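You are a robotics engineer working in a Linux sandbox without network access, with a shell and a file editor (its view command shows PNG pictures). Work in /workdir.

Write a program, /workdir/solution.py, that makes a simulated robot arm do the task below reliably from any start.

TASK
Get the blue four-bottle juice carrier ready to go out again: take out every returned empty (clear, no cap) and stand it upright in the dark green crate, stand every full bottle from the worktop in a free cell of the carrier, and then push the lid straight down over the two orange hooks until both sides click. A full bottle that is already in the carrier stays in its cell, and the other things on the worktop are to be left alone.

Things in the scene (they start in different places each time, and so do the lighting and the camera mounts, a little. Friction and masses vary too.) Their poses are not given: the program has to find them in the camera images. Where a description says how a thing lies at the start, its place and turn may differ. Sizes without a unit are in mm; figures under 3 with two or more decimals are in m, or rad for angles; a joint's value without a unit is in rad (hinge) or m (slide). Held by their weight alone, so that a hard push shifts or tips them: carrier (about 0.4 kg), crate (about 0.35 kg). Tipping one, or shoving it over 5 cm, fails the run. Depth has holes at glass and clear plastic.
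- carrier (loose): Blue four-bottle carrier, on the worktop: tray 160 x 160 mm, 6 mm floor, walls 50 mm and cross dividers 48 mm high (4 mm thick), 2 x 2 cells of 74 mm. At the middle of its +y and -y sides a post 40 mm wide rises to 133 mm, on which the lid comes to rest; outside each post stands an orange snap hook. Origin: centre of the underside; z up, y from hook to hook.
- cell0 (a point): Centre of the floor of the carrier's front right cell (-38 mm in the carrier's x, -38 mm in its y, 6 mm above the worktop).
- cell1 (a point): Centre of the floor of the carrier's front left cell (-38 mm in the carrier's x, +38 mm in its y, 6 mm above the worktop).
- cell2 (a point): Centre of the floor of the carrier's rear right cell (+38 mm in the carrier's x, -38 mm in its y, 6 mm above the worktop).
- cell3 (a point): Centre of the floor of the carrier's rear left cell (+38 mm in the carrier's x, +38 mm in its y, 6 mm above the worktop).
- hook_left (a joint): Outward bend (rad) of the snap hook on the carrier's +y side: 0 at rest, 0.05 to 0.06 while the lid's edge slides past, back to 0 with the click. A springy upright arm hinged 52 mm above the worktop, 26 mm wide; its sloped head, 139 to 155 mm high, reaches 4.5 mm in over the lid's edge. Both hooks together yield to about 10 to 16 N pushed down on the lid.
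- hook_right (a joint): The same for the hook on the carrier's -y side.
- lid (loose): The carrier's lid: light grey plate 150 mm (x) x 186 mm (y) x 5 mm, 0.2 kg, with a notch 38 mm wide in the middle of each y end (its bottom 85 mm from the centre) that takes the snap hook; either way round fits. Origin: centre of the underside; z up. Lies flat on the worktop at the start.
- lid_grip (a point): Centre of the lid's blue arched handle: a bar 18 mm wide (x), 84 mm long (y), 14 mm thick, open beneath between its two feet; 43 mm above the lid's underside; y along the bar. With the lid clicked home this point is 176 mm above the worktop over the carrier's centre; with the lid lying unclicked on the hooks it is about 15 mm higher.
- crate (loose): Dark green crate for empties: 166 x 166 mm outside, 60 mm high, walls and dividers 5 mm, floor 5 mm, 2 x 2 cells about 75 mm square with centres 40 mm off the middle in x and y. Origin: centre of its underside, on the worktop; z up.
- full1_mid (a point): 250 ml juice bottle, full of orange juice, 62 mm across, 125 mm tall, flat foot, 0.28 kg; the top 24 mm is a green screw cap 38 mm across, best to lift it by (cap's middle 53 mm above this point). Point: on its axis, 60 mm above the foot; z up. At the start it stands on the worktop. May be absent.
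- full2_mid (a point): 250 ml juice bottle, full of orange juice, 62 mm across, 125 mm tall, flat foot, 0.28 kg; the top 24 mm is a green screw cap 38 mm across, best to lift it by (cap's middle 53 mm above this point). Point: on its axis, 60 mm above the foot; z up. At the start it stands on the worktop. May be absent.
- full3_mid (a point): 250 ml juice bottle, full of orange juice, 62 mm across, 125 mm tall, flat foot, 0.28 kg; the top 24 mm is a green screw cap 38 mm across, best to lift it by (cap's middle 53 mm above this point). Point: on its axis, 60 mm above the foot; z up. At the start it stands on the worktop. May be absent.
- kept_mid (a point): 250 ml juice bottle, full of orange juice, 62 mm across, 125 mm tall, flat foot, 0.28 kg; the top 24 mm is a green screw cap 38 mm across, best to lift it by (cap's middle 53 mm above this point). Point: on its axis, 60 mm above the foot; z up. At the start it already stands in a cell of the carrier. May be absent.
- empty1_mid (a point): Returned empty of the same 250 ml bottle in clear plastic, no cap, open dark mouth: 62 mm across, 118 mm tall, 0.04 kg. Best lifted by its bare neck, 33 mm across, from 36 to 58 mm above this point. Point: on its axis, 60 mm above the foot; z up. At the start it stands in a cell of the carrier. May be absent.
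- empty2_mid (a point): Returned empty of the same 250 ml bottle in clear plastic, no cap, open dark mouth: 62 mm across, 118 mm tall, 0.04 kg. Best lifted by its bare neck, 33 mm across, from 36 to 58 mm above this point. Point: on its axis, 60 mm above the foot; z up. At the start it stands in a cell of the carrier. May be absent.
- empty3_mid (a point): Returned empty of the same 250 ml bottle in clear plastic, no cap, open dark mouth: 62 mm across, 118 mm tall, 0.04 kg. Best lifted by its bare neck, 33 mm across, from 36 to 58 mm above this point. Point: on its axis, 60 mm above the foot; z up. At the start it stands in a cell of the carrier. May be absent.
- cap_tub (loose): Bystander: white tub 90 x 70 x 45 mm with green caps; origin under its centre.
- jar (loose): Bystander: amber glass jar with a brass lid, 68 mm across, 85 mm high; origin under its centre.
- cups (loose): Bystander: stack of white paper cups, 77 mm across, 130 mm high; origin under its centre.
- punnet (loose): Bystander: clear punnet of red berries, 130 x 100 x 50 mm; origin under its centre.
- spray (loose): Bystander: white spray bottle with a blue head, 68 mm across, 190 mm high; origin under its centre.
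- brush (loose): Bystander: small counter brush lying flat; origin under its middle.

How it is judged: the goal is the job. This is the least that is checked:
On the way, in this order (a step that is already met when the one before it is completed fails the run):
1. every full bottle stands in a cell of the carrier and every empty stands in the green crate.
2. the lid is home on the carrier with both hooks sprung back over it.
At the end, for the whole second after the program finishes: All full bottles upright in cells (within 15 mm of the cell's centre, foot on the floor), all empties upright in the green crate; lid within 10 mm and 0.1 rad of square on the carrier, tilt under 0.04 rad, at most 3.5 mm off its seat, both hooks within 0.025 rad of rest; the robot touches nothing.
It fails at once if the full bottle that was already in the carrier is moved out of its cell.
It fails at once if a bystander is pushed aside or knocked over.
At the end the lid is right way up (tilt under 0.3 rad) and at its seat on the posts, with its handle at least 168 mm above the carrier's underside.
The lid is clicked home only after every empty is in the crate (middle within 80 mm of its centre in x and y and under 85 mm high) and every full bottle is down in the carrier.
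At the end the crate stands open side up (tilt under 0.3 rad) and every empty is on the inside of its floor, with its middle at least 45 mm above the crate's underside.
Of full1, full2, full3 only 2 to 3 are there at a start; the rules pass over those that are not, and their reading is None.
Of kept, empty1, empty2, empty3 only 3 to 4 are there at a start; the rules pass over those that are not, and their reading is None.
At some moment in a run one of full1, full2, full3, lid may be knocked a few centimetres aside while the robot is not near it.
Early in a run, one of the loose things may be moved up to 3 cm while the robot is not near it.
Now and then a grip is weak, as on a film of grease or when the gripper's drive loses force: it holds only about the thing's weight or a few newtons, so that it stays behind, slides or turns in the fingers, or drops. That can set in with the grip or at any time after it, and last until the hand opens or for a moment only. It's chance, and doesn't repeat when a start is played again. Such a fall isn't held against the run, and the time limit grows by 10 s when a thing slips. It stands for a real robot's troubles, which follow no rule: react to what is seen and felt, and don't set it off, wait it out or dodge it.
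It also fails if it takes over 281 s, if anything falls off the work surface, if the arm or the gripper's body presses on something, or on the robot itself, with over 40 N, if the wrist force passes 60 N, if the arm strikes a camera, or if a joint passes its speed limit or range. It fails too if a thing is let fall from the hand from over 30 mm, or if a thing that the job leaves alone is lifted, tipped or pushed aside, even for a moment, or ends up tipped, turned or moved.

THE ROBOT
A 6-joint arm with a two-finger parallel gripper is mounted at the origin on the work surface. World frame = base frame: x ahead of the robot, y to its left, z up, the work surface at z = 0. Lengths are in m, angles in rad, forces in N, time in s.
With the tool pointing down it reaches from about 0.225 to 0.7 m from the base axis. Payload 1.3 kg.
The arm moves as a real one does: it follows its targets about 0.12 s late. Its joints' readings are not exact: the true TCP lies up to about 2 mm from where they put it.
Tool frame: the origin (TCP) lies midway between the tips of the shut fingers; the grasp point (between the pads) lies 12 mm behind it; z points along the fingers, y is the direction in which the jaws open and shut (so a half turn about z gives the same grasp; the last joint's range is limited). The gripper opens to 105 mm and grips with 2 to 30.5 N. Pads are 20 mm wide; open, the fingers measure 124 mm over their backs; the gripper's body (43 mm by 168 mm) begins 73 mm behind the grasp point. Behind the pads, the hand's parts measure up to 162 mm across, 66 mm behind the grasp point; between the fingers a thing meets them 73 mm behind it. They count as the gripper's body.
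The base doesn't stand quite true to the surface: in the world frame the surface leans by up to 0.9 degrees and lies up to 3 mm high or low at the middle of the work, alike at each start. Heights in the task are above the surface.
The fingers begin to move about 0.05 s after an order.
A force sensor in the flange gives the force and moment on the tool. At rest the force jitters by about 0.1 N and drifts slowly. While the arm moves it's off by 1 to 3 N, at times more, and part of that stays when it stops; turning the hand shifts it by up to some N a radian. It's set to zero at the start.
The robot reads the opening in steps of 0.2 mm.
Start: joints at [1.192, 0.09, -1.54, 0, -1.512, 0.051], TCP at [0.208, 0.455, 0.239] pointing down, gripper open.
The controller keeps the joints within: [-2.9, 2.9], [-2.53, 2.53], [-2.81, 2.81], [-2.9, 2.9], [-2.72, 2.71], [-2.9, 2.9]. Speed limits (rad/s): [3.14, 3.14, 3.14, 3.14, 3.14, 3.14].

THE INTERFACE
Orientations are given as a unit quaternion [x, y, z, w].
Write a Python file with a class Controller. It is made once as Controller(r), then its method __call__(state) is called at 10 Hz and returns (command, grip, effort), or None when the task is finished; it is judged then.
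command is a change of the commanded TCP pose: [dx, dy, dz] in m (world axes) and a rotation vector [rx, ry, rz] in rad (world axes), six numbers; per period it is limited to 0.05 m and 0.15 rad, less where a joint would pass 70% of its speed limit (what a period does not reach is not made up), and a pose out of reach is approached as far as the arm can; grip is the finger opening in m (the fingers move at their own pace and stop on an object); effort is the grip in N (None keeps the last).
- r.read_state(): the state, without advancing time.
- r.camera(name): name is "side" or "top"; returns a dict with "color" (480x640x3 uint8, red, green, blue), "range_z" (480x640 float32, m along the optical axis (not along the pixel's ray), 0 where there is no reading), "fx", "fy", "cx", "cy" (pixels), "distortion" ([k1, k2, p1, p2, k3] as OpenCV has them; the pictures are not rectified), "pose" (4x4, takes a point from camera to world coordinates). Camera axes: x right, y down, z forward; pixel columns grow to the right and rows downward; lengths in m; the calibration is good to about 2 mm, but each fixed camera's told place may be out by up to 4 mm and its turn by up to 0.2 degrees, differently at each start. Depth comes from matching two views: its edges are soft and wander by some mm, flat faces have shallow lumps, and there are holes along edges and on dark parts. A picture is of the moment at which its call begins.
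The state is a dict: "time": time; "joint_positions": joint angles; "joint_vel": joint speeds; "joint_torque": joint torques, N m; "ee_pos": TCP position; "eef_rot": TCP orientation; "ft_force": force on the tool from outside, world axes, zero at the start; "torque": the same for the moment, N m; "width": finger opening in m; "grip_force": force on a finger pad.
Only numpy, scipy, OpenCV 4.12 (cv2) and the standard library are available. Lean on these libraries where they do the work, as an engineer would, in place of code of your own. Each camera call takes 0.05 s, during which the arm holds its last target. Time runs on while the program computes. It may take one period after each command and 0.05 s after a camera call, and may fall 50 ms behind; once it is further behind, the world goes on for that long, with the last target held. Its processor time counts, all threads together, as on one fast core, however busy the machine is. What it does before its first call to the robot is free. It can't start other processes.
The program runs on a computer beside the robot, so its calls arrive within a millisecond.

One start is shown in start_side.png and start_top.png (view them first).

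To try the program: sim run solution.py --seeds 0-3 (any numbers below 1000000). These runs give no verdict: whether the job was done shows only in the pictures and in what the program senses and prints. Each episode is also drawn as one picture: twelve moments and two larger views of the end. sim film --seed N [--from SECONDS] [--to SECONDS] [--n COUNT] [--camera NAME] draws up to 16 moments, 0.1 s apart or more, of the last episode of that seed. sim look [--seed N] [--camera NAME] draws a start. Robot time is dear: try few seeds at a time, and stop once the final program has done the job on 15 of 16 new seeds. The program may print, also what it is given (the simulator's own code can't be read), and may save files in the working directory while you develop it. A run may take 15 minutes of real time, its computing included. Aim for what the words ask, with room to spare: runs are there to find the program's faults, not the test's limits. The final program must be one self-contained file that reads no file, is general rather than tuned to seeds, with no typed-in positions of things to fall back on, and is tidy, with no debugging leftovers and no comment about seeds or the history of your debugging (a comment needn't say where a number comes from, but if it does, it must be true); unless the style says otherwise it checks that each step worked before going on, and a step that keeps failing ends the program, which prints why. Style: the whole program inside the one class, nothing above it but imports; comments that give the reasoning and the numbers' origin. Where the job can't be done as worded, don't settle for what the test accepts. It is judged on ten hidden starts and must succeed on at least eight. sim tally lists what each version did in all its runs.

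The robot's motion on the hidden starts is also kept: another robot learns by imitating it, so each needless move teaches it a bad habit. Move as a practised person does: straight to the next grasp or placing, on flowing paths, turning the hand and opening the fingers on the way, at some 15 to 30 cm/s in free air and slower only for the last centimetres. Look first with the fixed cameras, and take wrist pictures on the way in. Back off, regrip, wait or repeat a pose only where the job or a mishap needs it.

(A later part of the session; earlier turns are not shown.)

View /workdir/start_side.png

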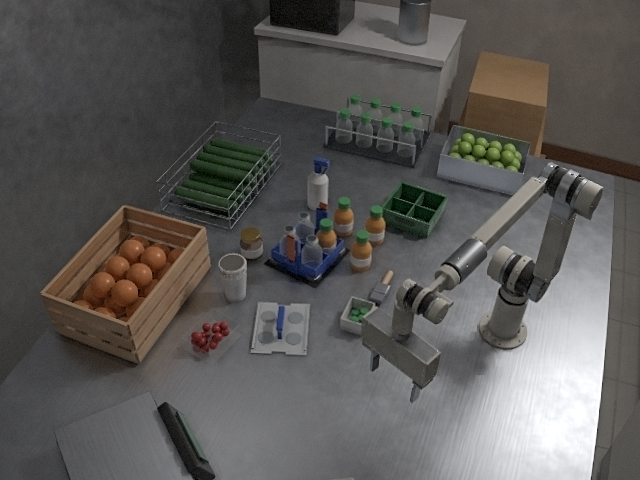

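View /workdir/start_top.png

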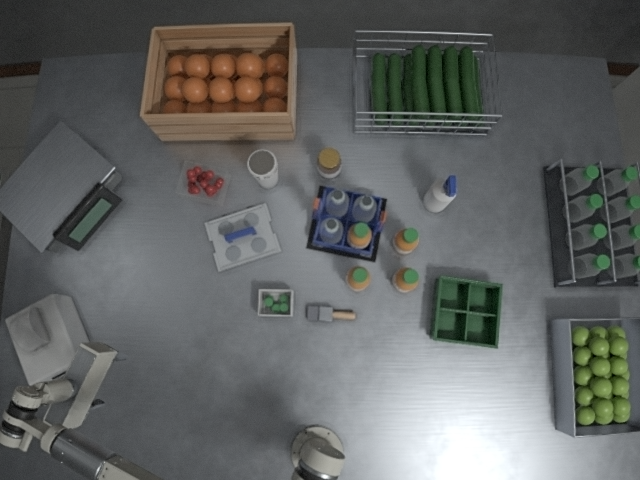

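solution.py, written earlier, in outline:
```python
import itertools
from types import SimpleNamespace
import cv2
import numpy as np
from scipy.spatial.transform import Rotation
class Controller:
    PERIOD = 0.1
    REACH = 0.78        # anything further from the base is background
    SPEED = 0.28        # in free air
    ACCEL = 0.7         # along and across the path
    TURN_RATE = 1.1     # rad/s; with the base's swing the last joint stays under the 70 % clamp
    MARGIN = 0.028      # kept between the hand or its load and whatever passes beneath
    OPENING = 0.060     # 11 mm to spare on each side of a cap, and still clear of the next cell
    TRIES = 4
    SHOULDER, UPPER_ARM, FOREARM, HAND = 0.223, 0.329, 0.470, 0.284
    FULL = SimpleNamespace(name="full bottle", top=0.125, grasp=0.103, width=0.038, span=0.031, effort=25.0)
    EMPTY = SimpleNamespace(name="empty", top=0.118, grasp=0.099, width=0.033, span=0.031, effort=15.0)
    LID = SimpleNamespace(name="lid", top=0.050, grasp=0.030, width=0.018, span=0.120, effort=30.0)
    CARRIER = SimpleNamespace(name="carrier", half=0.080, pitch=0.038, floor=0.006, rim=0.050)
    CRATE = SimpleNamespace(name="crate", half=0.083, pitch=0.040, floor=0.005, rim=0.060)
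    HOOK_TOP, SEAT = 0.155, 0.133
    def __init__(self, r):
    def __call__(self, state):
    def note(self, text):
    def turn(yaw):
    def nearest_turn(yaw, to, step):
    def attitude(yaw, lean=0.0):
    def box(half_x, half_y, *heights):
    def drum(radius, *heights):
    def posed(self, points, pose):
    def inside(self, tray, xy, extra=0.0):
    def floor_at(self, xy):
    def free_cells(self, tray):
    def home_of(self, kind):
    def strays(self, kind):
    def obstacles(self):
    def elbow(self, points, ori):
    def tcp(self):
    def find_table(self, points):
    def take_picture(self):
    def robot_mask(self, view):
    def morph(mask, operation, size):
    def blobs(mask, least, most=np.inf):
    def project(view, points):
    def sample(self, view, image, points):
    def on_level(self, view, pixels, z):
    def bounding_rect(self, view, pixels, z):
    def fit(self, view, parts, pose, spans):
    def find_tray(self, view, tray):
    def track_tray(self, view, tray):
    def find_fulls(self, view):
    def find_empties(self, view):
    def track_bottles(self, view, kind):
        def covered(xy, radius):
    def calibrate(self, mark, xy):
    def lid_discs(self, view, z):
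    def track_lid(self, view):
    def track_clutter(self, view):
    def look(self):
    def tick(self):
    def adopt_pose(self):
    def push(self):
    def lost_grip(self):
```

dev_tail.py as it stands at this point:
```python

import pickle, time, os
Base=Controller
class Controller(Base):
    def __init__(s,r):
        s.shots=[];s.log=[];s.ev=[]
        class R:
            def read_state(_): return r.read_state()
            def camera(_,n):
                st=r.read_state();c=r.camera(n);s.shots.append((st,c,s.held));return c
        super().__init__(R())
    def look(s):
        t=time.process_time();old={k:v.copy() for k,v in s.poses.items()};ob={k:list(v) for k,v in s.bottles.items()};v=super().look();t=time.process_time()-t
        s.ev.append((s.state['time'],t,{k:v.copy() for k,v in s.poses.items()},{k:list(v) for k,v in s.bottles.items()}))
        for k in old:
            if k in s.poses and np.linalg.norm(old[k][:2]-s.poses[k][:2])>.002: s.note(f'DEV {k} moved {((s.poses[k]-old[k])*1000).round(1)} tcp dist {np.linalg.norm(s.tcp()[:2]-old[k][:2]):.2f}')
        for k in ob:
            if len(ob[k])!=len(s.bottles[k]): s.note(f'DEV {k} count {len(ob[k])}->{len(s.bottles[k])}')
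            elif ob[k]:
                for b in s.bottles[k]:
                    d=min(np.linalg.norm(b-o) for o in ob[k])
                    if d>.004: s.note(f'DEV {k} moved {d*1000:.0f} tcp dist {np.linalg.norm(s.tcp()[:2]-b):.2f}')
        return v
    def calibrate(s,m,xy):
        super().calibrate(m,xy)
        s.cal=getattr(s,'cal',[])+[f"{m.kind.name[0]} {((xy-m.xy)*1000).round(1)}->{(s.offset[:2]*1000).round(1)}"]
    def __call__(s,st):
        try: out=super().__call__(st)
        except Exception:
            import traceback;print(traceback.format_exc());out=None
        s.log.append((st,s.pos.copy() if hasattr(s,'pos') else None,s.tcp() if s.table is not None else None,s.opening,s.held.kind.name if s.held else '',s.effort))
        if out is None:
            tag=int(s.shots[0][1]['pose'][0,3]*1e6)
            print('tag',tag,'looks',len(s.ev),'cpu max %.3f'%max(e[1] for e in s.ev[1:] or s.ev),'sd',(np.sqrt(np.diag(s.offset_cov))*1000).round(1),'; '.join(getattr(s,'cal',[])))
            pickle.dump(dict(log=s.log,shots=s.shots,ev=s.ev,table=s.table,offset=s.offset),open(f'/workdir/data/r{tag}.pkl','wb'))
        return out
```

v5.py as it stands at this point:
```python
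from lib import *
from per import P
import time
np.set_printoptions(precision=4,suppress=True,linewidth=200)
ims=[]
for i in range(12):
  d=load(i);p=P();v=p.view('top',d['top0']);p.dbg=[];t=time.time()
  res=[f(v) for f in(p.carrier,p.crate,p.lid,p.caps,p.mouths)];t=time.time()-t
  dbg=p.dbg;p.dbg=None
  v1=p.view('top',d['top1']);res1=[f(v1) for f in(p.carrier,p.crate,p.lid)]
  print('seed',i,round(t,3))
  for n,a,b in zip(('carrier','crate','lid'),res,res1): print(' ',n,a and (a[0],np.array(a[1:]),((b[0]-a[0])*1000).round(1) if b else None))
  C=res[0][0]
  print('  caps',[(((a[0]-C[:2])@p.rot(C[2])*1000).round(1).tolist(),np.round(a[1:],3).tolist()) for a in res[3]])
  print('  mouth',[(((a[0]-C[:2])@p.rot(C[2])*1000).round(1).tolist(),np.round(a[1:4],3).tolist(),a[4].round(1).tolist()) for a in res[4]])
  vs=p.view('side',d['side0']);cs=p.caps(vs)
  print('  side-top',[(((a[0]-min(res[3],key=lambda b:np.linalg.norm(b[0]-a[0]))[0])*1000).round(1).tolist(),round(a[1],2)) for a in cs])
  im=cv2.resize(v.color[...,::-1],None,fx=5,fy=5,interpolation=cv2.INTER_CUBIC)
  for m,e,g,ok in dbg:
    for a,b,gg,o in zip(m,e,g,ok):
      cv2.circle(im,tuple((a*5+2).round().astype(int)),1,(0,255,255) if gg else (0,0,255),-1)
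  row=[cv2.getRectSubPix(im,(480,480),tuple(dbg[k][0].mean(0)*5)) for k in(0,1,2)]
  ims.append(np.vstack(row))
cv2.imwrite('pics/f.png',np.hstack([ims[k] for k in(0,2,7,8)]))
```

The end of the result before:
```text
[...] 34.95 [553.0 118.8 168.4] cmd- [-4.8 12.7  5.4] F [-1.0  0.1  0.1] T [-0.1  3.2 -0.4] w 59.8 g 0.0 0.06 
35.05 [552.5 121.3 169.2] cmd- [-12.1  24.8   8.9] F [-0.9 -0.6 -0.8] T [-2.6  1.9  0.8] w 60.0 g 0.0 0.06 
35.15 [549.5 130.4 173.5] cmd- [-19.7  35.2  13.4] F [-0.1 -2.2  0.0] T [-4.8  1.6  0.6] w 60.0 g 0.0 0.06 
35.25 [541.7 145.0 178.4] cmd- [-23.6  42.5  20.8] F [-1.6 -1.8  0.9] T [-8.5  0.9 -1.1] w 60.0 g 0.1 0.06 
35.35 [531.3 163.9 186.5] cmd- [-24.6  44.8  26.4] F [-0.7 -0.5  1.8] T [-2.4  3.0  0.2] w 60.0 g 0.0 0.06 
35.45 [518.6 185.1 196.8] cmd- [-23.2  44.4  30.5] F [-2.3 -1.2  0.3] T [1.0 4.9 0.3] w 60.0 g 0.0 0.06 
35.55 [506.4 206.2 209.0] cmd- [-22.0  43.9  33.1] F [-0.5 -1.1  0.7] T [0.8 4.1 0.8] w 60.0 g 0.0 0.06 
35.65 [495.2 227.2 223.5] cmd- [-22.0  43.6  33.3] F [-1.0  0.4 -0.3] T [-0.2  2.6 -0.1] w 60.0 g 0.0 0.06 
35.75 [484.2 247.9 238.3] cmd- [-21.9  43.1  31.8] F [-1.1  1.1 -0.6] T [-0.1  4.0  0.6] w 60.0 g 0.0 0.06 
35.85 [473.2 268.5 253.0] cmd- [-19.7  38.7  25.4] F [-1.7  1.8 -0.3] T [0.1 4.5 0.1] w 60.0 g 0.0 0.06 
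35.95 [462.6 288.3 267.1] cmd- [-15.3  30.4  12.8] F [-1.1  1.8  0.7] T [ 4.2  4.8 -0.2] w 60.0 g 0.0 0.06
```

```bash
cd /workdir; cat > rp.py <<'E'
import pickle,sys,numpy as np,cv2
from solution import Controller
np.set_printoptions(precision=3,suppress=True,linewidth=200)
def shots(tag):
    d=pickle.load(open(f'data/r{tag}.pkl','rb'))
    for st,c,h in d['shots']:
        c=dict(c)
        if c['color'].ndim==1: c['color']=cv2.imdecode(c['color'],1);c['range_z']=cv2.imdecode(c['range_z'],-1).astype(np.float32)/1e4
        yield st,c,h
class R:
    def read_state(s):return s.st
    def camera(s,n):return s.c
def replay(tag,C=Controller):
    r=R();p=C(r)
    for st,c,h in shots(tag):
        r.st,r.c=st,c;p.held=h
        if h: h.kind={k.name:k for k in(p.FULL,p.EMPTY,p.LID)}[h.kind.name]
        yield p,st,c
def draw(p,v,c,box=(110,400,100,560),f=2):
    im=c['color'][...,::-1].copy();im[v.hidden]=im[v.hidden]*[.6,.6,1]
    im=cv2.resize(im,None,fx=f,fy=f,interpolation=cv2.INTER_CUBIC)
    def poly(P,col): cv2.polylines(im,[cv2.convexHull(((p.project(v,P)+.5)*f-.5).round().astype(np.int32))],True,col)
    for t in(p.CARRIER,p.CRATE): poly(p.posed(p.box(t.half,t.half,t.rim),p.poses[t.name]),(0,255,255))
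    if 'lid' in p.poses: poly(p.posed(p.box(.075,.093,.005),p.poses['lid']),(0,255,255))
    for k in(p.FULL,p.EMPTY):
        for b in p.bottles[k.name]: poly(p.posed(p.drum(.02,k.top),b),(255,0,255))
    im=im[box[0]*f:box[1]*f,box[2]*f:box[3]*f].copy()
    cv2.putText(im,'%.1f'%p.state['time'],(5,20),0,.7,(255,255,255),2)
    return im
if __name__=='__main__':
    ts=list(map(float,sys.argv[2:]));ims=[]
    for p,st,c in replay(sys.argv[1]):
        v=p.look()
        if any(abs(st['time']-t)<.11 for t in ts): ims.append(draw(p,v,c))
    if len(ims)%2: ims.append(ims[-1]*0)
    cv2.imwrite('pics/f.png',np.vstack([np.hstack(ims[i:i+2]) for i in range(0,len(ims),2)]))
E
python3 rp.py 338551 13.9 27.3 32.1 28.4
python3 - <<'E'
s=open('/workdir/dev_tail.py').read()
s=s.replace("shots=s.shots,","shots=[(a,dict(c,color=cv2.imencode('.png',c['color'])[1].ravel(),range_z=cv2.imencode('.png',(c['range_z']*1e4).astype(np.uint16))[1].ravel()),h) for a,c,h in s.shots[:1]+s.shots[1:][-55:]],")
open('/workdir/dev_tail.py','w').write(s)
E
```

View /workdir/pics/f.png

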